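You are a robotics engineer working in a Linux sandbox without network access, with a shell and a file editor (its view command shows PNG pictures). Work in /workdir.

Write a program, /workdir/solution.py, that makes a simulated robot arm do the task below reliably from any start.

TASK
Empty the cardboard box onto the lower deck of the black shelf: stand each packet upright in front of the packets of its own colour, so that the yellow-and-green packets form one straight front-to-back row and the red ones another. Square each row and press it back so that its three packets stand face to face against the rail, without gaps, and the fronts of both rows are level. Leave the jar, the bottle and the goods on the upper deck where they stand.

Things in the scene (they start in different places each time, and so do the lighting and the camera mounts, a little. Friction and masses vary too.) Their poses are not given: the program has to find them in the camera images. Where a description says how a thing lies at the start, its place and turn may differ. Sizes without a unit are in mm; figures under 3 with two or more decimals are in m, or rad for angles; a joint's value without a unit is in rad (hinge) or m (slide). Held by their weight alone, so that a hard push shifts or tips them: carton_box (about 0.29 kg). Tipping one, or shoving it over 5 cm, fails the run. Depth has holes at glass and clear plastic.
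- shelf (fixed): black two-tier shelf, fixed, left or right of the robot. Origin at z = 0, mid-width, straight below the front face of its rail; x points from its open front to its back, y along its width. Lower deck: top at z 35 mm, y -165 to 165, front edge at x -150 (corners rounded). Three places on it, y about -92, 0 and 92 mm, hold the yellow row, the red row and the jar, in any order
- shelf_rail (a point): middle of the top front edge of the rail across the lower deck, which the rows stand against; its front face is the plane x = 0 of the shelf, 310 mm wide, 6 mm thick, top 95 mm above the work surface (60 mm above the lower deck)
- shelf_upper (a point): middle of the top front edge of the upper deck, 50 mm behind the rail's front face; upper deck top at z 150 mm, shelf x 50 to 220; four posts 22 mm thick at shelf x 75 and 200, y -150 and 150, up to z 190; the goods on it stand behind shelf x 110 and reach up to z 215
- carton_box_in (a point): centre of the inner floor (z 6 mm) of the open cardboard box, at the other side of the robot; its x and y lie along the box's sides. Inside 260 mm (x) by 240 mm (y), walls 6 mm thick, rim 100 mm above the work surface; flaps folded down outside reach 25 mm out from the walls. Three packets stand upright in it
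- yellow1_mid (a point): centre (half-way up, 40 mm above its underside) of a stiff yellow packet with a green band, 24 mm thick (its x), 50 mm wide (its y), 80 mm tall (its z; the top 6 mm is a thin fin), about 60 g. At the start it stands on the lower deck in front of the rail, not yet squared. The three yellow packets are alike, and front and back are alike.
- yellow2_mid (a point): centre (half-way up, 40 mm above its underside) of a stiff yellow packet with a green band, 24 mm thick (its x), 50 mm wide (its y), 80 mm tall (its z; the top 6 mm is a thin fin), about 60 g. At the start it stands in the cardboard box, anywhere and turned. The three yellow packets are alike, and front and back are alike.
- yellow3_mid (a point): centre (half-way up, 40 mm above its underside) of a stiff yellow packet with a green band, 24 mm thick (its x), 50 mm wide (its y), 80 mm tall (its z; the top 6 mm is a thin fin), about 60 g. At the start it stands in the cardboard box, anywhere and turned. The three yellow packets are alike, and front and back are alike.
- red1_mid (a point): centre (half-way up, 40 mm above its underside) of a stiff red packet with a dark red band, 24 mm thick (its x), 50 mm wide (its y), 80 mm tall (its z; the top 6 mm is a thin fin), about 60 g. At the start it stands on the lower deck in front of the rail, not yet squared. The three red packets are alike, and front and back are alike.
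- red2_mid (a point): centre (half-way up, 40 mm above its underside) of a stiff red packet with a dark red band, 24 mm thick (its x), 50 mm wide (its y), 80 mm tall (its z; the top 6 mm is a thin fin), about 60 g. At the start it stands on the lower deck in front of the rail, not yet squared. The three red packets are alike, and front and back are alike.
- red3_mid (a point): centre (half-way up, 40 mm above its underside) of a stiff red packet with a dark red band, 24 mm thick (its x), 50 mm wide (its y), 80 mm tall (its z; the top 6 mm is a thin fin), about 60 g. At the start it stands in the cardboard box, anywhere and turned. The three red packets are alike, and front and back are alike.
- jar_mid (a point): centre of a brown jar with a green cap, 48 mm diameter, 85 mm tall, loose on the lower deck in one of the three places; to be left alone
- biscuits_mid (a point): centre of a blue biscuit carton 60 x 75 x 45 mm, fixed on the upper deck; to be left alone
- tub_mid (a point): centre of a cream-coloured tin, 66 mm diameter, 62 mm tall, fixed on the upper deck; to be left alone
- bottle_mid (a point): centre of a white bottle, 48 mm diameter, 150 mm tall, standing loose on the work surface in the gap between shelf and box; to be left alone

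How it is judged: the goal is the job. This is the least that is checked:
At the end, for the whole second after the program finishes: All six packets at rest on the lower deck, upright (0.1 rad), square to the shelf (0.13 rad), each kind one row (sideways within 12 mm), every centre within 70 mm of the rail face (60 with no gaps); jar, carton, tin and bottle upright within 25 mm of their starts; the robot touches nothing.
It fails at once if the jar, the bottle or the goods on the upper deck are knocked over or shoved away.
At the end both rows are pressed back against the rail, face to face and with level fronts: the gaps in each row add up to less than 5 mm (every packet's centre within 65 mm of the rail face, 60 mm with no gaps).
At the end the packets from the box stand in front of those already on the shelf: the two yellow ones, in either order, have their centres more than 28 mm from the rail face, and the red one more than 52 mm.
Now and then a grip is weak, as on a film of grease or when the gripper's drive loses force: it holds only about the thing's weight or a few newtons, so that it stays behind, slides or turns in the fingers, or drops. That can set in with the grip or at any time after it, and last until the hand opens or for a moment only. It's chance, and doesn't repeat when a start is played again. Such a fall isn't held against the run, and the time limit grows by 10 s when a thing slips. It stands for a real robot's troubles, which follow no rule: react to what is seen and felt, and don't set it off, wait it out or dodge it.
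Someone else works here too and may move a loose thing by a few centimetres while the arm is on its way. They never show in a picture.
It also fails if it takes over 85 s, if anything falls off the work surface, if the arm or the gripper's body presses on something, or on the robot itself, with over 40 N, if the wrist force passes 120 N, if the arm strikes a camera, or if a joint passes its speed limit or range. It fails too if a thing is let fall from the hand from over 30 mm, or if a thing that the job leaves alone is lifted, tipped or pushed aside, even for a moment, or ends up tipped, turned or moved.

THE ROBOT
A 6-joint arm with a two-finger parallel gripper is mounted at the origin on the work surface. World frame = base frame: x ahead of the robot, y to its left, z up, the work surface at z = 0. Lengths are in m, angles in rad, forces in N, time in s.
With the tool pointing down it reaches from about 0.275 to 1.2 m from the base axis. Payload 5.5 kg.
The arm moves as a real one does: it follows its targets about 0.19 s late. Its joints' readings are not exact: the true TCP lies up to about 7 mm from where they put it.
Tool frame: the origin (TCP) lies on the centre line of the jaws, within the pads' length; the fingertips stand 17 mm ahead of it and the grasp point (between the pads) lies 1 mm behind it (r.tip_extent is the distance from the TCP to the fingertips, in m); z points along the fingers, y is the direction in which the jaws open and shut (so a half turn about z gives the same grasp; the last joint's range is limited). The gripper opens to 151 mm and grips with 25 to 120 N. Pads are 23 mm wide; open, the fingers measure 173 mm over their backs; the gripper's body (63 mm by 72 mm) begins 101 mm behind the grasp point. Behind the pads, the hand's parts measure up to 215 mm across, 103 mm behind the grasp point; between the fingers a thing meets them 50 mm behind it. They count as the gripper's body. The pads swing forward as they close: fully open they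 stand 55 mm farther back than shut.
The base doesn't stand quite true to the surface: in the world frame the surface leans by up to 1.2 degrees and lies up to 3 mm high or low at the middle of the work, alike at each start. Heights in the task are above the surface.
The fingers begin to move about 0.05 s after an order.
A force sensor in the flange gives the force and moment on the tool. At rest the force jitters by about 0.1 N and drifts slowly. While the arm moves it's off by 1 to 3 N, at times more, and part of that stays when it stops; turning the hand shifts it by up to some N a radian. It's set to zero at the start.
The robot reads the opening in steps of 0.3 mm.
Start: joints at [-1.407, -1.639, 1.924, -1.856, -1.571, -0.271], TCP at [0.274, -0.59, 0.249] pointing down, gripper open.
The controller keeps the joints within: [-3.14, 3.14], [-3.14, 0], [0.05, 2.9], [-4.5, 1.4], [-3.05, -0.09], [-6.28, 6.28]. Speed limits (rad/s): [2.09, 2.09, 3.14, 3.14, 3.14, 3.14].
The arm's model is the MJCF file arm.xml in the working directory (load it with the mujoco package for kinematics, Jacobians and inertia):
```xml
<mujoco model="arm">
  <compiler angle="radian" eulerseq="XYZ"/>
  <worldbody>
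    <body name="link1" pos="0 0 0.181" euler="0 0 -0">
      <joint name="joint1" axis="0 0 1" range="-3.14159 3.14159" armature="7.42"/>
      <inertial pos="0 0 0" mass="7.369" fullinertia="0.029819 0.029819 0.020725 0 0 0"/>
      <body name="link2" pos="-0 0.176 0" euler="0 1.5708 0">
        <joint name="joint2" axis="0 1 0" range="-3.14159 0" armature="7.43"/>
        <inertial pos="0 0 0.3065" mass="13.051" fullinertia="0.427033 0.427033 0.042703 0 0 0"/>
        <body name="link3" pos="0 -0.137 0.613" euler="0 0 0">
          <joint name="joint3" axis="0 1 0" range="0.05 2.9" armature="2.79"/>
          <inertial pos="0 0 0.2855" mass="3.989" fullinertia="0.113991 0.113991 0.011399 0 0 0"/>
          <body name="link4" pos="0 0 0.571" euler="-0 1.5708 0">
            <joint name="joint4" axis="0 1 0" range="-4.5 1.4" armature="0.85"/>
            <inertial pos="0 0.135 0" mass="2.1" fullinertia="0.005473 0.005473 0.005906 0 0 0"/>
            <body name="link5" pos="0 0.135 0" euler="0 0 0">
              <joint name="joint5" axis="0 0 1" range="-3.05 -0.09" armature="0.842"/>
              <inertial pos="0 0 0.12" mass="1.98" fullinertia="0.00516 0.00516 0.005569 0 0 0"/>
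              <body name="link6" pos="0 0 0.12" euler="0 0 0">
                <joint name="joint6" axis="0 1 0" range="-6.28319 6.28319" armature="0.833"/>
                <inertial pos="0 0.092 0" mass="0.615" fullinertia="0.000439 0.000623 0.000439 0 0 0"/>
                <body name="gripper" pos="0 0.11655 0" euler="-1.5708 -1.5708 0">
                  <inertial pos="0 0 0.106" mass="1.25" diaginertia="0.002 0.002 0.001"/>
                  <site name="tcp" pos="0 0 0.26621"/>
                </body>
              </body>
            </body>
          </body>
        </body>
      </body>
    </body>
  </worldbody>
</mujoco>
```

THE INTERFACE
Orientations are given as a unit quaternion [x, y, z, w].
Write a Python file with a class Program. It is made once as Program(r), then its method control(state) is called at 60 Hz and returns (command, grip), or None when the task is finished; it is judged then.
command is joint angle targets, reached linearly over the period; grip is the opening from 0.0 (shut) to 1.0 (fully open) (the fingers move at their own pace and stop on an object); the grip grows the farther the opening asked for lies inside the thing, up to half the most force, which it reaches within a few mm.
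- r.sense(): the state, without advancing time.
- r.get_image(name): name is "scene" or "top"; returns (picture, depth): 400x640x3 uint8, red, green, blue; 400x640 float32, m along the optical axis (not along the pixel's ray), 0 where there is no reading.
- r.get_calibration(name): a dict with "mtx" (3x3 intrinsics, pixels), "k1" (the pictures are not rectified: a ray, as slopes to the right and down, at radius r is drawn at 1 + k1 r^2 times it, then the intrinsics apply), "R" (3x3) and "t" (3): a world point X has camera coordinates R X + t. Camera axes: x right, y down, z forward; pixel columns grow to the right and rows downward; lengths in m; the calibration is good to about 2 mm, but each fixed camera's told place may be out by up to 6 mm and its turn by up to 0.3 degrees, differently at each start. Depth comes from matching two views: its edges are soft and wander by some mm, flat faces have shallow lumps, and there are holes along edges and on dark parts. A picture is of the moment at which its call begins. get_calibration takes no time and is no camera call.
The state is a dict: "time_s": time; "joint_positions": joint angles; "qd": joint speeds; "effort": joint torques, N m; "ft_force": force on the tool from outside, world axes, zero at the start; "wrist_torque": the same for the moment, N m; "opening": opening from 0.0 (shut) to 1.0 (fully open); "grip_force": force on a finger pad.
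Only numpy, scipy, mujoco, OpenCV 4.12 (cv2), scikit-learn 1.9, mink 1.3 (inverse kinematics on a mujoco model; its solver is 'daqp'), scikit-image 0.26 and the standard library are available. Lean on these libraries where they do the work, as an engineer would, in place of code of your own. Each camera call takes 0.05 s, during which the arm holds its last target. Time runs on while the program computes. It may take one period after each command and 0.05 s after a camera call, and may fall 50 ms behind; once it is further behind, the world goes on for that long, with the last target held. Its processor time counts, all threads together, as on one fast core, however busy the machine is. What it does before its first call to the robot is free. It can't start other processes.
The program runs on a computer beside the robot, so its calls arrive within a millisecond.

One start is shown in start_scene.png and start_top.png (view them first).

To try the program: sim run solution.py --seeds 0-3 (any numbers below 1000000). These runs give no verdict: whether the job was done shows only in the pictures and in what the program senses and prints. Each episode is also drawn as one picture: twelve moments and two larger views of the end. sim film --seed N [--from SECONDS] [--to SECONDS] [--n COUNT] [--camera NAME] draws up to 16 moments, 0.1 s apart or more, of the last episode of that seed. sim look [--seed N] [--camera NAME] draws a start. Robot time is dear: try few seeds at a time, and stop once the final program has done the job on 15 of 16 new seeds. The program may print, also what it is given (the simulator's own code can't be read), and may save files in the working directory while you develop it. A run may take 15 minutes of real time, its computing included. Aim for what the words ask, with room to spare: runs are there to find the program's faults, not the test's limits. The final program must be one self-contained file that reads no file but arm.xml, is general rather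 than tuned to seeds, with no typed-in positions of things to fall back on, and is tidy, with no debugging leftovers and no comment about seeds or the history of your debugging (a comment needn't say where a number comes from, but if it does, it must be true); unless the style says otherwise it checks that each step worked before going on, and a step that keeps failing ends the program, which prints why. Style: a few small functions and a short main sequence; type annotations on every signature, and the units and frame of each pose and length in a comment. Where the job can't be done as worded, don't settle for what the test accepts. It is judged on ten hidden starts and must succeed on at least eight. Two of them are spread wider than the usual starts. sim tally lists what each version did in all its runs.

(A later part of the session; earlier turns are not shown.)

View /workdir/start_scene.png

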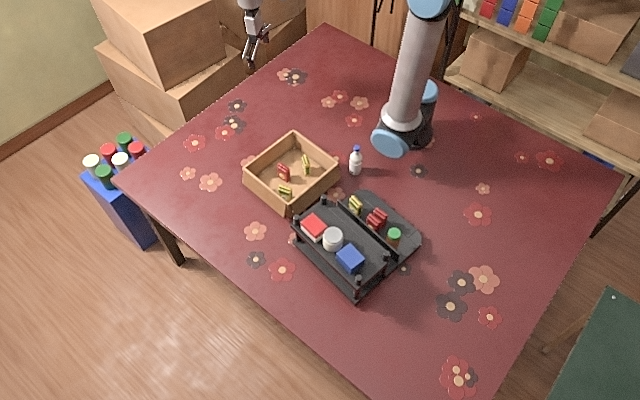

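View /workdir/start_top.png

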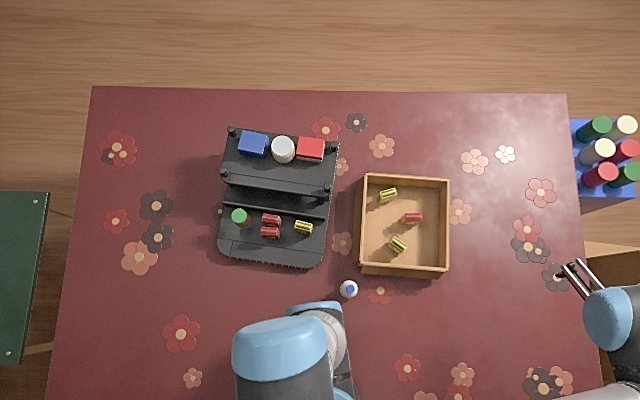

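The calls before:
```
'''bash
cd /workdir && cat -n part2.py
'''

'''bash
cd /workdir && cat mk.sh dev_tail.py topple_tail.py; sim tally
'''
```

```text
     1	
     2	
     3	def bare_spots(view: View) -> Array:
     4	    """Points of the work surface, in easy reach and in full view, clear of other things and of its edge."""
     5	    height = view.points[..., 2]
     6	    bare = (cv2.blur(np.float32(height > 0.015), (41, 41)) < 0.005) & (cv2.blur(np.float32(height < -0.03), (75, 75)) < 0.005)
     7	    spots = view.points[::10, ::10][bare[::10, ::10]] * (1, 1, 0)
     8	    return spots[(spots[:, 0] > 0.28) & (np.abs(np.linalg.norm(spots, axis=1) - 0.6) < 0.23)]
     9	
    10	
    11	def changed_pixels(before: View, after: View, spot: Array, radius: float) -> int:
    12	    """How many pixels within `radius` of `spot` have changed in both colour and height, other than by the hand."""
    13	    shades = [cv2.blur(view.green, (3, 3)) / (view.rgb.sum(-1) + 30) for view in (before, after)]
    14	    rise = after.points[..., 2] - before.points[..., 2]
    15	    gone = (rise < -0.012) & (np.linalg.norm(before.points[..., :2] - spot[:2], axis=-1) < radius)
    16	    come = (rise > 0.012) & (np.linalg.norm(after.points[..., :2] - spot[:2], axis=-1) < radius)
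    17	    come &= (after.points[..., 2] < 0.125) & ((shades[1] > 0.05) | (shades[1] < np.minimum(shades[0], -0.1)))
    18	    changed = (gone | come) & (np.abs(shades[1] - shades[0]) > 0.07)
    19	    return sum(int(blob.sum()) for blob in blobs(changed, 6, 2))
    20	
    21	
    22	@dataclass
    23	class Scene:
    24	    """What one look shows. `lanes` holds the shelf y of each colour's place."""
    25	    shelf: Block
    26	    box: Block
    27	    rounds: list[Block]  # the jar and the bottle
    28	    packets: list[Packet]
    29	    lanes: dict[str, float]
    30	    bare: Array  # points of the work surface with nothing close by
    31	
    32	    def row(self, colour: str) -> list[Packet]:
    33	        """The packets that stand in their own place on the shelf, from the rail forwards."""
    34	        def belongs(packet: Packet) -> bool:
    35	            x, y, _ = self.shelf.inner(packet.body.centre)
    36	            return (packet.colour == colour and packet.upright and DECK_FRONT < x < 0
    37	                    and abs(y - self.lanes[colour]) < 0.018 and abs(half_turn(packet.body.yaw - self.shelf.yaw)) < 0.45)
    38	        return sorted(filter(belongs, self.packets), key=lambda packet: -self.shelf.inner(packet.body.centre)[0])
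    39	
    40	    def strays(self) -> list[Packet]:
    41	        return [packet for packet in self.packets if not any(packet is other for other in self.row(packet.colour))]
    42	
    43	    def row_poses(self, colour: str) -> Array:
    44	        """(x, y, yaw) of each packet of a row, in the shelf frame."""
    45	        return np.array([np.r_[self.shelf.inner(packet.body.centre)[:2], half_turn(packet.body.yaw - self.shelf.yaw)]
    46	                         for packet in self.row(colour)]).reshape(-1, 3)
    47	
    48	    def row_front(self, colour: str) -> tuple[float, float]:
    49	        """Shelf x of a row's foremost corner and shelf y of its centre line."""
    50	        corners = [self.shelf.inner(packet.body.corners()) for packet in self.row(colour)]
    51	        if not corners:
    52	            return 0.0, self.lanes[colour]
    53	        return np.vstack(corners)[:, 0].min(), np.vstack(corners)[:, 1].mean()
    54	
    55	    def obstacles(self, without: Packet | None = None) -> list[Block]:
    56	        side = SHELF_HALF_WIDTH
    57	        blocks = [self.shelf.part((DECK_FRONT, -side, 0), (SHELF_BACK, side, DECK_Z)),
    58	                  self.shelf.part((0, -0.155, 0), (0.006, 0.155, 0.095)),
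    59	                  self.shelf.part((UPPER_FRONT, -side, 0), (SHELF_BACK, side, 0.190)),
    60	                  self.shelf.part((0.110, -side, 0), (SHELF_BACK, side, 0.215))]
    61	        x, y = BOX_HALF
    62	        for sign, (out, top) in itertools.product((-1, 1), ((0.003, RIM_Z), (0.016, 0.085), (0.003 + FLAP, 0.070))):
    63	            blocks += [self.box.part((sign * (x - 0.003), -y, 0), (sign * (x + out), y, top)),
    64	                       self.box.part((-x, sign * (y - 0.003), 0), (x, sign * (y + out), top))]
    65	        return blocks + self.rounds + [packet.body for packet in self.packets if packet is not without]
    66	
    67	
    68	# ---------------------------------------------------------------- planning
    69	# A hand pose is (x, y, z, yaw, tilt): the TCP, the turn about the vertical, and the lean of the hand
    70	# from pointing down. The jaws always open level, along the turned y axis, and the lean is about it.
    71	
    72	def tool_frame(pose: Array) -> Block:
    73	    return Block(pose[:3], turn(*pose[3:]) * (1, -1, -1))
    74	
    75	
    76	def tips_at(point: Array, yaw: float, tilt: float, opening: float) -> Array:
    77	    """The hand pose that has `point` midway between the fingertips."""
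    78	    return np.r_[point + fingertip(opening) * turn(yaw, tilt)[:, 2], yaw, tilt]
    79	
    80	
    81	def swapped(pose: Array, half_turns: int) -> Array:
    82	    """The same hand pose after some half turns about the tool axis; an odd number swaps the fingers."""
    83	    return np.r_[pose[:3], pose[3] + half_turns * np.pi, pose[4] * (-1.0)**half_turns]
    84	
    85	
    86	def raised(pose: Array, height: float) -> Array:
    87	    return np.r_[pose[:2], height, pose[3:]]
    88	
    89	
    90	@functools.cache
    91	def hand_points(opening: float) -> Array:
    92	    """Points along the edges of the gripper and of the wrist behind it, in the tool frame."""
    93	    parts = [part for _, part in hand_parts(opening)] + [ORIGIN.part((-0.05, -0.05, -0.44), (0.05, 0.05, -0.22))]
    94	    edges = [(c[i], c[i + 1]) for c in (part.corners() for part in parts) for i in range(0, 8, 2)]
    95	    return np.vstack([np.linspace(a, b, int(np.linalg.norm(a - b) / 0.008) + 2) for a, b in edges])
    96	
    97	
    98	def clearance(pose: Array, opening: float, obstacles: list[Block]) -> float:
    99	    """The hand's least distance from the obstacles; -1 if the arm cannot take the pose."""
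   100	    tool = tool_frame(pose)
   101	    points = tool.outer(hand_points(opening))
   102	    if points[:, 2].min() < 0.001 or not 0.29 < np.linalg.norm(tool.outer(-0.383 * Z)[:2]) < 1.1:
   103	        return -1.0
   104	    near = [block for block in obstacles if block.distance(tool.centre) < 0.08 + 0.3 * abs(pose[4])]
   105	    return min([block.distance(points[points[:, 2] < 0.24]).min() for block in near], default=0.08)
   106	
   107	
   108	@dataclass
   109	class Grasp:
   110	    packet: Packet
   111	    pose: Array  # hand pose
   112	    width: float  # of the packet between the jaws
   113	    opening: float  # of the jaws on the way in
   114	    lean: float  # of the packet from upright, about the same axis as the hand's tilt
   115	    room: float = 0.0  # clearance on the way in
   116	
   117	    @property
   118	    def stands(self) -> bool:
   119	        """Whether the hand can tilt far enough to stand the packet up."""
   120	        return abs(self.pose[4] - self.lean) <= MAX_TILT
   121	
   122	    def put(self, spot: Array, yaw: float, lean: float) -> Array:
   123	        """The hand pose that rests the packet on `spot` with this yaw, upright (lean 0) or lying."""
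   124	        change = turn(yaw, lean) @ turn(self.pose[3], self.lean).T
   125	        centre = spot + Z * (np.abs((change @ self.packet.body.axes)[2]) @ BODY)
   126	        return np.r_[centre + change @ (self.pose[:3] - self.packet.body.centre), yaw, self.pose[4] + lean - self.lean]
   127	
   128	
   129	def grasps(packet: Packet) -> Iterable[tuple[float, Grasp]]:
   130	    """Ways to grip a packet, each with its cost in m of clearance."""
   131	    body = packet.body
   132	    floor = body.corners()[:, 2].min()
   133	    for axis, width in ((1, WIDE), (0, THICK)):
   134	        if abs(body.axes[2, axis]) > 0.3:
   135	            continue
   136	        yaw = np.arctan2(-body.axes[0, axis], body.axes[1, axis])
   137	        if body.axes[:, 2] @ turn(yaw)[:, 0] < 0:
   138	            yaw += np.pi
   139	        lean = float(np.arccos(np.clip(body.axes[2, 2], -1, 1)))
   140	        tilts = (0.0, 0.25, -0.25) if packet.upright else (0.8, 0.65, 0.35, 0.0, -0.35)
   141	        heights = (0.006, 0.015) if packet.upright else (0.004, 0.018, -0.016)
   142	        for tilt, along, play in itertools.product(tilts, heights, (0.024, 0.014)):
   143	            tips = body.outer(along * Z)
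   144	            if not packet.upright:
   145	                tips[2] = max(tips[2] - 0.008, floor + 0.004 + 0.0115 * abs(np.sin(tilt)))
   146	            grasp = Grasp(packet, tips_at(tips, yaw, tilt, width), width, width + play, lean)
   147	            cost = 0.15 * (0.024 - play) + 0.08 * abs(along - heights[0]) + 0.005 * abs(tilt - tilts[0])
   148	            yield cost + 0.002 * (not grasp.stands) + 0.005 * (packet.upright and width == THICK), grasp
   149	
   150	
   151	def choose_grasp(scene: Scene) -> Grasp:
   152	    """The best grip on any stray packet; those outside the box go first."""
   153	    def merit(grasp: Grasp, cost: float) -> float:
   154	        boxed = (np.abs(scene.box.inner(grasp.packet.body.centre)[:2]) < BOX_HALF).all()
   155	        return min(grasp.room, 0.008) - cost - 0.008 * boxed
   156	
   157	    best, best_merit = None, -1.0
   158	    for packet in scene.strays():
   159	        obstacles = scene.obstacles(packet)
   160	        for cost, grasp in sorted(grasps(packet), key=lambda option: option[0]):
   161	            grasp.room = 1.0
   162	            if merit(grasp, cost) > best_merit:
   163	                grasp.room = clearance(grasp.pose, grasp.opening, obstacles)
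   164	                if grasp.room > 0.001 and merit(grasp, cost) > best_merit:
   165	                    best, best_merit = grasp, merit(grasp, cost)
   166	    if best is None:
   167	        raise Failure("there is no room for the fingers around any packet that is left")
   168	    return best
   169	
   170	
   171	def row_place(scene: Scene, grasp: Grasp) -> Array | None:
   172	    """The hand pose that stands the packet just in front of its row, or None if it cannot go there yet."""
   173	    front, line = scene.row_front(grasp.packet.colour)
   174	    spot = scene.shelf.outer((max(front - 0.010 - THICK / 2, DECK_FRONT + 0.016), line, DECK_Z))
   175	    pose = grasp.put(spot, scene.shelf.yaw + np.pi * (grasp.pose[4] > 0), 0.0)  # any lean is away from the rail
   176	    loose = scene.rounds + [packet.body for packet in scene.strays() if packet is not grasp.packet]
   177	    column = spot + np.outer((0.01, 0.04), Z)
   178	    free = clearance(pose, WIDE + 0.014, loose) > 0.002 and all(block.distance(column).min() > 0.028 for block in loose)
   179	    return pose if free and grasp.packet.upright and grasp.width == WIDE else None
   180	
   181	
   182	def table_place(scene: Scene, grasp: Grasp) -> Array:
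   183	    """The hand pose that rests the packet on the nearest bare spot with room for the next grip."""
   184	    obstacles = scene.obstacles(grasp.packet)
   185	    lean = 0.0 if grasp.stands else np.pi / 2
   186	    for spot in sorted(scene.bare, key=lambda spot: np.linalg.norm(spot - grasp.pose[:3])):
   187	        for yaw in grasp.pose[3] + np.array([0, 1, -1, 2, -2, 3, -3, 4]) * np.pi / 4:
   188	            pose = grasp.put(spot, yaw, lean)
   189	            follow = tips_at(spot + 0.012 * Z, yaw, lean / 2, WIDE)
   190	            if all(clearance(p, WIDE + 0.024, obstacles) > 0.015 for p in (pose, follow)):
   191	                return pose
   192	    raise Failure("there is no bare spot on which to set a packet down")
   193	
   194	
   195	def curve(start: Array, via: Array, goal: Array, count: int) -> Array:
   196	    """Points along the arc from start to goal that bends towards `via`."""
   197	    u = np.linspace(0, 1, count)[:, None]
   198	    return (1 - u)**2 * start + 2 * u * (1 - u) * via + u**2 * goal
   199	
   200	
   201	def detour(scene: Scene, start: Array, goal: Array) -> Array:
   202	    """The `via` pose of a short arc that keeps a load away from the things it could fall on."""
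   203	    fragile = scene.rounds + [packet.body for colour in COLOURS for packet in scene.row(colour)]
   204	    fragile.append(scene.shelf.part((0, -SHELF_HALF_WIDTH, 0), (SHELF_BACK, SHELF_HALF_WIDTH, 0.2)))
   205	
   206	    def cost(via: Array) -> float:
   207	        path = curve(start, via, goal, 25)[:, :3] * (1, 1, 0) + 0.06 * Z
   208	        crowding = sum(np.maximum(0.075 - block.distance(path), 0).mean() * (4 if k < len(scene.rounds) else 1)
   209	                       for k, block in enumerate(fragile))
   210	        cramped = np.maximum(0.32 - np.linalg.norm(path[:, :2], axis=1), 0).max()
   211	        return np.linalg.norm(np.diff(path, axis=0), axis=1).sum() + 15 * crowding + 20 * cramped
   212	
   213	    shifts = itertools.product(np.linspace(-0.4, 0.3, 15), np.linspace(-0.15, 0.15, 5))
   214	    return min(((start + goal) / 2 + np.r_[shift, 0, 0, 0] for shift in shifts), key=cost)
   215	
   216	
   217	# ---------------------------------------------------------------- the arm
   218	
   219	class Arm:
   220	    """Moves the hand between poses. `joints` and `opening` are the current orders."""
   221	
   222	    def __init__(self, kinematics: mink.Configuration, state: dict[str, Any], surface: Block) -> None:
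   223	        self.kinematics, self.state = kinematics, state
   224	        self.surface = surface  # the surface frame, in the base frame
   225	        self.task = mink.FrameTask("tcp", "site", position_cost=1.0, orientation_cost=0.5)
   226	        self.joints, self.opening = np.array(state["joint_positions"]), FULL_OPENING
   227	        tool = self.tool(self.joints)
   228	        self.pose = np.r_[tool.centre, tool.yaw + np.pi * np.round(-tool.yaw / np.pi), 0.0]
   229	
   230	    @property
   231	    def gap(self) -> float:
   232	        """The measured opening."""
   233	        return self.state["opening"] * FULL_OPENING
   234	
   235	    def tool(self, joints: Array | None = None) -> Block:
   236	        """The tool frame at these joint angles, or at the measured ones."""
   237	        self.kinematics.update(self.state["joint_positions"] if joints is None else joints)
   238	        tcp = self.kinematics.get_transform_frame_to_world("tcp", "site")
   239	        return Block(self.surface.inner(tcp.translation()), self.surface.axes.T @ tcp.rotation().as_matrix())
   240	
   241	    def solve(self, pose: Array, joints: Array) -> Array:
   242	        """Joint angles for a hand pose, starting from those of a pose close by."""
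   243	        tool = tool_frame(pose)
   244	        rotation = mink.SO3.from_matrix(self.surface.axes @ tool.axes)
   245	        self.task.set_target(mink.SE3.from_rotation_and_translation(rotation, self.surface.outer(tool.centre)))
< truncated lines 246-332 >
...    while len(gaps) < 2 * RATE and abs(self.gap - opening) > 0.001 and (len(gaps) < 12 or np.ptp(gaps[-6:]) > 0.0004):
   333	            gaps.append(self.gap)
   334	            yield
   335	
   336	    def rise(self, height: float = TRAVEL_Z) -> Steps:
   337	        """Move straight up to at least this TCP height."""
   338	        if self.pose[2] < height - 0.001:
   339	            yield from self.move(raised(self.pose, height))
   340	
   341	
   342	# ---------------------------------------------------------------- the job
   343	
   344	class Program:
   345	    def __init__(self, r: Any) -> None:
   346	        kinematics = mink.Configuration(mujoco.MjModel.from_xml_path("arm.xml"))
   347	        self.robot = r
   348	        self.cameras = {name: Camera(r.get_calibration(name)) for name in ("top", "scene")}
   349	        self.first = {name: r.get_image(name) for name in self.cameras}
   350	        self.arm = Arm(kinematics, r.sense(), self.level_cameras())
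   351	        self.shelf: Block
   352	        self.scene: Scene
   353	        self.lanes: dict[str, float] = {}
   354	        self.reference: View  # the scene camera's view at the last look
   355	        self.alarm = np.zeros(3)  # where the scene camera last saw a change
   356	        self.pressed: dict[str, float] = {}  # shelf x at which the front of each row was felt to stop
   357	        self.steps = self.run()
   358	
   359	    def control(self, state: dict[str, Any]) -> tuple[Array, float] | None:
   360	        self.arm.state = state
   361	        try:
   362	            next(self.steps)
   363	        except StopIteration:
   364	            return None
   365	        except Failure as failure:
   366	            print(f"Stopped: {failure}.")
   367	            return None
   368	        return self.arm.joints, self.arm.opening / FULL_OPENING
   369	
   370	    def run(self) -> Steps:
   371	        yield from self.calibrate()
   372	        for _ in range(12):
   373	            yield from self.look()
   374	            if self.scene.strays():
   375	                yield from self.transfer(choose_grasp(self.scene))
   376	            elif not (yield from self.tidy()):
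   377	                print("Done: both rows stand square against the rail.")
   378	                return
   379	        raise Failure("the packets keep ending up out of place")
   380	
   381	    def level_cameras(self) -> Block:
   382	        """Find the lean of the work surface and refer the cameras to it. Returns its frame in the base frame."""
   383	        found = [(camera, *camera.surface(self.first[name][1])) for name, camera in self.cameras.items()]
   384	        slope = np.mean([plane for _, plane, _ in found], axis=0)
   385	        middle = found[0][0].at_height(found[0][2], 0.0).mean(0)
   386	        axes = cv2.Rodrigues(np.array([slope[1], -slope[0], 0.0]))[0]
   387	        surface = Block(middle - axes @ middle, axes)
   388	        for name, camera in self.cameras.items():
   389	            camera.settle(Block(surface.inner(camera.frame.centre), axes.T @ camera.frame.axes), self.first[name][1])
   390	        return surface
   391	
   392	    def calibrate(self) -> Steps:
   393	        """Show the hand to the top camera over the box and over the shelf, and shift the camera to agree."""
   394	        arm, top = self.arm, self.cameras["top"]
   395	        picture, depth = self.first["top"]
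   396	        view = top.view(picture, depth)
   397	        shelf = find_shelf(top, view)
   398	        deck, sightings = shelf.outer((DECK_FRONT + 0.028, 0, DECK_Z)), []
   399	        for spot in sorted((find_box(top, view).centre, deck), key=lambda spot: spot[1]):
   400	            arm.opening = 0.075
   401	            yield from arm.swing(np.r_[spot[:2], TRAVEL_Z - 0.015, -np.pi / 2, 0.85])
   402	            yield from arm.arrive(0.001)
   403	            joints = arm.state["joint_positions"]
   404	            sightings.append((joints, spot_hand(top, self.robot.get_image("top")[0], picture, arm.tool(joints), arm.gap)))
   405	            if spot is deck:
   406	                yield from self.feel_height(deck, shelf.yaw)
   407	        tcps = np.array([arm.tool(joints).centre for joints, _ in sightings])
   408	        top.settle(match_hand(top, tcps, np.array([pixel for _, pixel in sightings])), depth)
   409	        self.shelf = find_shelf(top, top.view(picture, depth))
   410	
   411	    def feel_height(self, spot: Array, yaw: float) -> Steps:
   412	        """Touch a spot on the lower deck and lift the surface frame to agree."""
   413	        arm = self.arm
   414	        arm.opening, start = 0.0, arm.nearest(tips_at(spot + 0.011 * Z, yaw, 0.0, 0.0))
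   415	        yield from arm.move(raised(start, TRAVEL_Z - 0.03))
   416	        yield from arm.move(start, accel=1.5)
   417	        yield from arm.arrive()
   418	        contact = yield from arm.creep(-Z, 0.026, 2.5)
   419	        if contact is None:
   420	            raise Failure("the fingertips did not meet the lower deck")
   421	        error = contact[2] - fingertip(0.0) - DECK_Z
   422	        arm.surface.centre += error * arm.surface.axes[:, 2]
   423	        arm.pose[2] -= error
   424	        yield from arm.rise()
   425	
   426	    def look(self, held: str = "") -> Steps:
   427	        """Draw the arm back beside its base and find everything afresh, but for a packet of colour `held`."""
   428	        arm, top, shelf = self.arm, self.cameras["top"], self.shelf
   429	        yield from arm.swing(np.r_[PARK, arm.pose[3], 0.0])
   430	        yield from arm.arrive(0.03)
   431	        shots = {name: self.robot.get_image(name) for name in self.cameras}
   432	        view, self.reference = (self.cameras[name].view(*shots[name]) for name in ("top", "scene"))
   433	        box, jar = find_box(top, view), find_capped(top, view, 1, JAR_TOP, shelf)
   434	        rounds = list(filter(None, (jar, find_capped(top, view, 2, BOTTLE_TOP, shelf))))
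   435	        packets = find_packets(top, view, shelf, box, jar, held)
   436	        for packet in packets:
   437	            x, y, _ = shelf.inner(packet.body.centre)
   438	            if DECK_FRONT < x < 0 and abs(y) < SHELF_HALF_WIDTH:
   439	                self.lanes.setdefault(packet.colour, LANES[np.abs(LANES - y).argmin()])
   440	        if len(self.lanes) < len(COLOURS):
   441	            raise Failure("the shelf does not show a packet of each colour")
   442	        self.scene = Scene(shelf, box, rounds, packets, self.lanes, bare_spots(view))
   443	
   444	    def disturbed(self, spot: Array, radius: float = 0.09) -> bool:
   445	        """Whether the scene camera shows that things near `spot` have moved since the last look.
   446	
   447	        An alarm that the next look did not bear out, so that the hand came to the same spot again, is not repeated.
   448	        """
   449	        if np.linalg.norm(spot - self.alarm) < 0.003:
   450	            return False
   451	        n = changed_pixels(self.reference, self.cameras["scene"].view(*self.robot.get_image("scene")), spot, radius)
   452	        if n: print('     changed', n)
   453	        if n < 20:
   454	            return False
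   455	        print("Something has been moved; looking again.")
   456	        self.alarm = spot
   457	        return True
   458	
   459	    def transfer(self, grasp: Grasp) -> Steps:
   460	        """Take a packet to its row or, if it must be gripped anew first, to a bare spot."""
   461	        arm = self.arm
   462	        self.pressed.pop(grasp.packet.colour, None)
   463	        pose = arm.nearest(grasp.pose)
   464	        half_turns = round((pose[3] - grasp.pose[3]) / np.pi)
   465	
   466	        def lost() -> bool:
   467	            return arm.gap < grasp.width - 0.7 * SQUEEZE
   468	
   469	        held = yield from self.pick(pose, grasp.width, grasp.opening)
   470	        while held:
   471	            place = row_place(self.scene, grasp)
   472	            to_row = place is not None
   473	            place = swapped(place if to_row else table_place(self.scene, grasp), half_turns)
   474	            place = arm.nearest(place, either_way=grasp.packet.upright and place[4] == 0)
   475	            held = yield from self.carry(raised(place, TRAVEL_Z) - to_row * np.r_[0.025 * self.shelf.axes[:, 0], 0, 0], lost)
   476	            if held and to_row and self.disturbed(place[:3]):
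   477	                yield from self.look(grasp.packet.colour)
   478	                continue
   479	            if not (held and (yield from self.put_down(place, lost))):
   480	                print("The packet slipped out of the fingers; looking for it.")
   481	            break
   482	        yield from arm.jaws(max(grasp.width + 0.014, arm.gap))
   483	        yield from arm.rise()
   484	
   485	    def pick(self, pose: Array, width: float, opening: float) -> Steps:
   486	        """Come down to a hand pose with this opening and grip. Returns whether the packet is between the jaws."""
   487	        arm = self.arm
   488	        arm.opening = opening
   489	        yield from arm.swing(raised(pose, TRAVEL_Z))
   490	        if self.disturbed(pose[:3]):
   491	            return False
   492	        yield from arm.move(raised(pose, pose[2] + 0.045))
   493	        yield from arm.arrive(0.01)
   494	        if self.disturbed(pose[:3]):
   495	            return False
   496	        if (yield from arm.probe(pose, 0.07)) is not None:
   497	            print("A finger landed on something; looking again.")
   498	            return False
   499	        yield from arm.jaws(width - SQUEEZE)
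   500	        if abs(arm.gap - width) > SQUEEZE / 2:
   501	            print("The jaws missed the packet; looking again.")
   502	            return False
   503	        return True
   504	
   505	    def carry(self, goal: Array, lost: Callable[[], bool]) -> Steps:
   506	        """Lift the packet and take it to a hand pose. Returns whether it is still held."""
   507	        start = raised(self.arm.pose, TRAVEL_Z)
   508	        via = detour(self.scene, start, goal)
   509	        return (yield from self.arm.move(start, accel=1.5, stop=lost)) and (yield from self.arm.move(goal, 0.6, 1.5, via, lost))
   510	
   511	    def put_down(self, place: Array, lost: Callable[[], bool]) -> Steps:
   512	        """Lower the packet until it rests, sooner if it has slid in the fingers. Returns whether it was still held."""
   513	        arm = self.arm
   514	        if not ((yield from arm.move(raised(place, place[2] + 0.038), accel=1.5, stop=lost)) and (yield from arm.arrive(0.008, lost))):
   515	            return False
   516	        if arm.state["grip_force"] > 50:
   517	            arm.opening = arm.gap + 0.0008  # halves the grip, so that an early landing slides the packet, not jams it
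   518	        if (yield from arm.probe(raised(place, place[2] + 0.004), 0.06, 5.0, 0.0)) is None:
   519	            yield from arm.creep(-Z, 0.010, 2.0, 0.0)
   520	        return True
   521	
   522	    def tidy(self) -> Steps:
   523	        """Straighten and press the rows that need it. Returns whether any did."""
   524	        busy = False
   525	        for colour in sorted(COLOURS, key=self.lanes.get):
   526	            if len(self.scene.row(colour)) < 3:
   527	                raise Failure(f"a {colour} packet is nowhere to be seen")
   528	            x, y, yaw = self.scene.row_poses(colour).T
   529	            slack = 1 if self.arm.state["time_s"] < POLISH_UNTIL else 2
   530	            straight = np.ptp(y) < 0.0045 * slack and np.abs(yaw).max() < 0.11 * slack
   531	            closed = np.ptp(x) < 2 * THICK + 0.005 * slack
   532	            if straight and closed and x[2] - THICK / 2 > self.pressed.get(colour, np.inf) - 0.005 * slack:
   533	                continue
   534	            busy = True
   535	            if self.disturbed(self.shelf.outer((x[2], y[2], 0)), 0.045):
   536	                break
   537	            if colour in self.pressed and closed and not straight:
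   538	                yield from self.straighten(x, y)
   539	            self.pressed[colour] = yield from self.press(*self.scene.row_front(colour))
   540	        yield from self.arm.rise()
   541	        return busy
   542	
   543	    def straighten(self, x: Array, y: Array) -> Steps:
   544	        """Line up a closed row, whose packets stand at these shelf x and y, by pinching each pair of neighbours."""
   545	        arm, opening = self.arm, WIDE + np.ptp(y) + 0.016
   546	        joins = self.shelf.outer([(join, (y.min() + y.max()) / 2, DECK_Z + 0.042) for join in (x[:2].mean(), x[1:].mean())])
   547	        pinches = [arm.nearest(tips_at(join, self.shelf.yaw, 0.0, WIDE)) for join in joins]
   548	        arm.opening = opening
   549	        yield from arm.move(raised(pinches[0], TRAVEL_Z - 0.03))
   550	        yield from arm.move(raised(pinches[0], pinches[0][2] + 0.045))
   551	        yield from arm.arrive(0.003)
   552	        for pinch in pinches:
   553	            if (yield from arm.probe(pinch, 0.07)) is not None:
   554	                break
   555	            yield from arm.jaws(WIDE - 0.002)
   556	            yield from arm.jaws(opening)
   557	        yield from arm.rise(TRAVEL_Z - 0.03)
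   558	
   559	    def press(self, front: float, line: float) -> Steps:
   560	        """Push a row back from shelf x `front` along shelf y `line`. Returns the x at which its front stopped.
   561	
   562	        Both fingertips push, low down so that nothing tips, and the hand leans away to keep its links clear.
   563	        The result is infinite if the row did not stop where a closed one should.
   564	        """
   565	        arm, back = self.arm, self.shelf.axes[:, 0]
   566	
   567	        def leading_edge_at(x: float) -> Array:
   568	            return arm.nearest(tips_at(self.shelf.outer((x - 0.011, line, DECK_Z + 0.008)), self.shelf.yaw, -0.25, 0.014))
   569	
   570	        arm.opening, start, contact = 0.014, leading_edge_at(front - 0.010), None
   571	        yield from arm.move(raised(start, TRAVEL_Z - 0.03))
   572	        yield from arm.move(raised(start, start[2] + 0.012), accel=1.5)
   573	        yield from arm.arrive(0.006)
   574	        if (yield from arm.probe(start, 0.06)) is None:
   575	            contact = yield from arm.probe(leading_edge_at(-3 * THICK - 0.005), 0.06)
   576	            if contact is None:
   577	                contact = yield from arm.creep(back, 0.015, 6.0)
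   578	            yield from arm.move(arm.pose - np.r_[0.008 * back, 0, 0])
   579	        yield from arm.rise(TRAVEL_Z - 0.03)
   580	        stop = np.inf if contact is None else (contact - leading_edge_at(0.0)[:3]) @ back
   581	        print('press', stop * 1e3)
   582	        if abs(stop + 3 * THICK) < 0.008:
   583	            return stop
   584	        print("The row was not felt to close against the rail.")
   585	        return np.inf
```

```text
cat part1.py part2.py > solution.py; cat solution.py dev_tail.py > dev.py


# ======== development harness
import pickle, os, time as _t
np.set_printoptions(precision=1,suppress=True,linewidth=170)
_Base=Program
class _R:
    def __init__(s,r): s.r=r; s.pics=[]; s.tag=''
    def get_image(s,n):
        t=s.r.sense()['time_s']; im=s.r.get_image(n); s.pics.append((t,n,s.tag,(im[0],(im[1]*1e4).clip(0,65535).astype('u2')))); return im
    def __getattr__(s,a): return getattr(s.r,a)
class Program(_Base):
    def __init__(s,r):
        s.rr=_R(r); s.log=[]; s.looks=[]; s.checks=[]; super().__init__(s.rr)
        s.id='%d'%(abs(s.cameras['top'].frame.centre[0]*1e6)%1000); s.id='%03d'%(int(abs(r.get_calibration('top')['t'][1])*1e6)%1000); print('id',s.id)
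    def T(s): return round(s.arm.state['time_s'],1)
    def calibrate(s):
        c=s.cameras['top'].frame; z=s.arm.surface.centre[2]
        yield from super().calibrate()
        print(s.T(),'cal',(s.cameras['top'].frame.centre-c.centre)*1e3,'dz',round((s.arm.surface.centre[2]-z)*1e3,1),'shelf',s.shelf.centre[:2]*1e3,round(np.degrees(s.shelf.yaw),1))
    def look(s,*a,**k):
        s.rr.tag='look'
        try: yield from super().look(*a,**k)
        finally: s.rr.tag=''
        sc=s.scene; s.looks.append(s.T())
        o=[]
        for p in sc.packets:
            c=sc.shelf.inner(p.body.centre); on=abs(c[1])<.17 and c[0]>-.16
            o.append('%s%s%s(%.1f %.1f %.0f)'%(p.colour[0],'S' if on else 'w','' if p.upright else '!%.0f'%np.degrees(np.arccos(p.body.axes[2,2])),*((c if on else p.body.centre)[:2]*1e3),np.degrees(half_turn(p.body.yaw-(sc.shelf.yaw if on else 0)))))
        print(s.T(),' '.join(o),'|',*[(b.centre[:2]*1e3).round().astype(int) for b in sc.rounds+[sc.box]])
    def disturbed(s,spot,*a,**k):
        s.rr.tag=('check',spot.copy()); v=super().disturbed(spot,*a,**k); s.rr.tag=''; return v
    def transfer(s,g):
        print(s.T(),'  plan',g.packet.colour,g.pose[:3]*1e3,'tilt %.2f lean %.2f w %.0f open %.0f room %.1f'%(g.pose[4],g.lean,g.width*1e3,g.opening*1e3,g.room*1e3))
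        yield from super().transfer(g)
    def pick(s,*a):
        ok=yield from super().pick(*a)
        print(s.T(),'  picked gap %.1f F %.0f'%(s.arm.gap*1e3,s.arm.state['grip_force']),ok); return ok
    def put_down(s,*a):
        v=yield from super().put_down(*a); p=[x for x in a if isinstance(x,np.ndarray)][0]
        print(s.T(),'  put',s.shelf.inner(p[:3])*1e3,'dz %.1f gap %.1f F %.0f'%((s.arm.pose[2]-p[2])*1e3,s.arm.gap*1e3,s.arm.state['grip_force'])); return v
    def dump(s):
        pickle.dump(dict(pics=s.rr.pics[:2]+s.rr.pics[2:][-44:],log=s.log,cal={n:s.rr.get_calibration(n) for n in s.cameras},frames={n:(c.frame.centre,c.frame.axes) for n,c in s.cameras.items()},shelf=(s.shelf.centre,s.shelf.axes)),open(f'data/r{s.id}.pkl','wb'))
    def control(s,st):
        try: c=super().control(st)
        except Exception: s.dump(); raise
        s.log.append((st['time_s'],*s.arm.pose,*st['ft_force'],st['opening']*151,st['grip_force'],s.arm.opening*1e3))
        if c is None: print('end',s.T()); s.dump()
        elif st['time_s']>84 and not hasattr(s,'d'): s.d=1; s.dump()
        return c
RAMP=False

_Dev=Program
class Program(_Dev):
    PLAN=None
    def tip_over(s,p,where,side,edge=False,show=False):
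        arm=s.arm; b=p.body; yaw=b.yaw+(np.pi/2 if edge else 0); w=THICK if edge else WIDE
        g=Grasp(p,arm.nearest(tips_at(b.outer(.01*Z),yaw,0,w)),w,w+.02,0.)
        if not (yield from s.pick(g.pose,g.width,g.opening)):
            yield from arm.jaws(.07); yield from arm.rise(); return
        if RAMP:
            for o in (.046,.047,.048,.0485,.049,.0495,.042):
                arm.opening=o-(WIDE-w)
                for _ in range(14): yield
                print('ramp',o,round(arm.gap*1e3,1),round(arm.state['grip_force'],1))
        foot=b.centre*(1,1,0)+Z*b.corners()[:,2].min(); yaw=g.pose[3]
        if show:
            yield from arm.rise(); back=arm.pose.copy()
            yield from arm.move(arm.nearest(np.r_[.55,-.2,.45,0,0]))
            yield from arm.move(arm.nearest(np.r_[.42,-.02,.9,-np.pi/2,1.5])); yield from arm.arrive()
            s.rr.tag='close'; s.rr.get_image('top'); s.rr.tag=''
            yield from arm.move(np.r_[.55,-.2,.45,arm.pose[3],0]); yield from arm.move(back)
        if where is not None:
            yield from arm.rise(); foot=where; yaw+=.0
            yield from arm.swing(raised(g.put(foot,yaw,0),TRAVEL_Z)); yield from arm.move(g.put(foot+.01*Z,yaw,0))
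        else: yield from arm.move(g.put(foot+.01*Z,yaw,0))
        a=(.72 if edge else .45)*side
        yield from arm.move(g.put(foot+.004*Z,yaw,a)); yield from arm.arrive()
        yield from arm.jaws(w+.02)
        for _ in range(20): yield
        yield from arm.rise()
    def run(s):
        yield from s.calibrate(); yield from s.look()
        sc=s.scene; st=sc.strays(); k=int(s.id); rng=np.random.default_rng(k)
        y=[p for p in st if p.colour=='yellow']; r=[p for p in st if p.colour=='red'][0]
        spots=[p for p in sc.bare if .42<np.linalg.norm(p)<.75 and min(o.distance(p) for o in sc.obstacles())>.11]
        spots.sort(key=lambda p:np.linalg.norm(p-sc.box.centre)); far=[p for p in spots if np.linalg.norm(p-spots[0])>.2]
        for p,where,edge,show in s.plan(k,y,r,spots[0],far[0]):
            inward=np.sign((sc.box.centre-p.body.centre)@turn(s.arm.nearest(np.r_[0,0,0,p.body.yaw+edge*np.pi/2,0])[3])[:,0])
            yield from s.tip_over(p,where,inward if where is None and k%2 else -inward if where is None and not edge else 1,edge,show)
            yield from s.after()
        yield from s.then()
    def plan(s,k,y,r,a,b):
        return {72:[(y[1],None,False,False)],441:[(y[0],a,True,False)],289:[(r,a,False,False)],467:[(y[0],None,False,False)]}[k]
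    def after(s): yield
    def calibrate(s):
        if not hasattr(s,'shelf'): yield from super().calibrate()
    def then(s): yield from _Dev.run(s)
version 1, grab.py: 8 runs, on seeds 0-7; peak wrist force 0 N, highest fall 0 mm, largest shift of a thing to be left alone 0 mm
version 2, ex1.py: 1 runs, on seeds 0; peak wrist force 121 N, highest fall 0 mm, largest shift of a thing to be left alone 0 mm
version 3, ex1.py: 1 runs, on seeds 0; peak wrist force 21 N, highest fall 0 mm, largest shift of a thing to be left alone 0 mm
version 4, ex2.py: 3 runs, on seeds 1-3; peak wrist force 2 N, highest fall 0 mm, largest shift of a thing to be left alone 0 mm
version 5, dev.py: 1 runs, on seeds 0; peak wrist force 24 N, highest fall 0 mm, largest shift of a thing to be left alone 0 mm
version 6, dev.py: 4 runs, on seeds 1-4; peak wrist force 29 N, highest fall 0 mm, largest shift of a thing to be left alone 0 mm
version 7, top.py: 4 runs, on seeds 1-4; peak wrist force 29 N, highest fall 1 mm, largest shift of a thing to be left alone 0 mm
version 8, top.py: 3 runs, on seeds 2-4; peak wrist force 40 N, highest fall 1 mm, largest shift of a thing to be left alone 0 mm
version 9, top.py: 2 runs, on seeds 1-2; peak wrist force 39 N, highest fall 1 mm, largest shift of a thing to be left alone 0 mm
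version 10, dev.py: 8 runs, on seeds 5-12; peak wrist force 124 N, highest fall 3 mm, largest shift of a thing to be left alone 0 mm
version 11, dev.py: 8 runs, on seeds 8-9,12-17; peak wrist force 46 N, highest fall 1 mm, largest shift of a thing to be left alone 0 mm
The program as it stands hasn't run.
```

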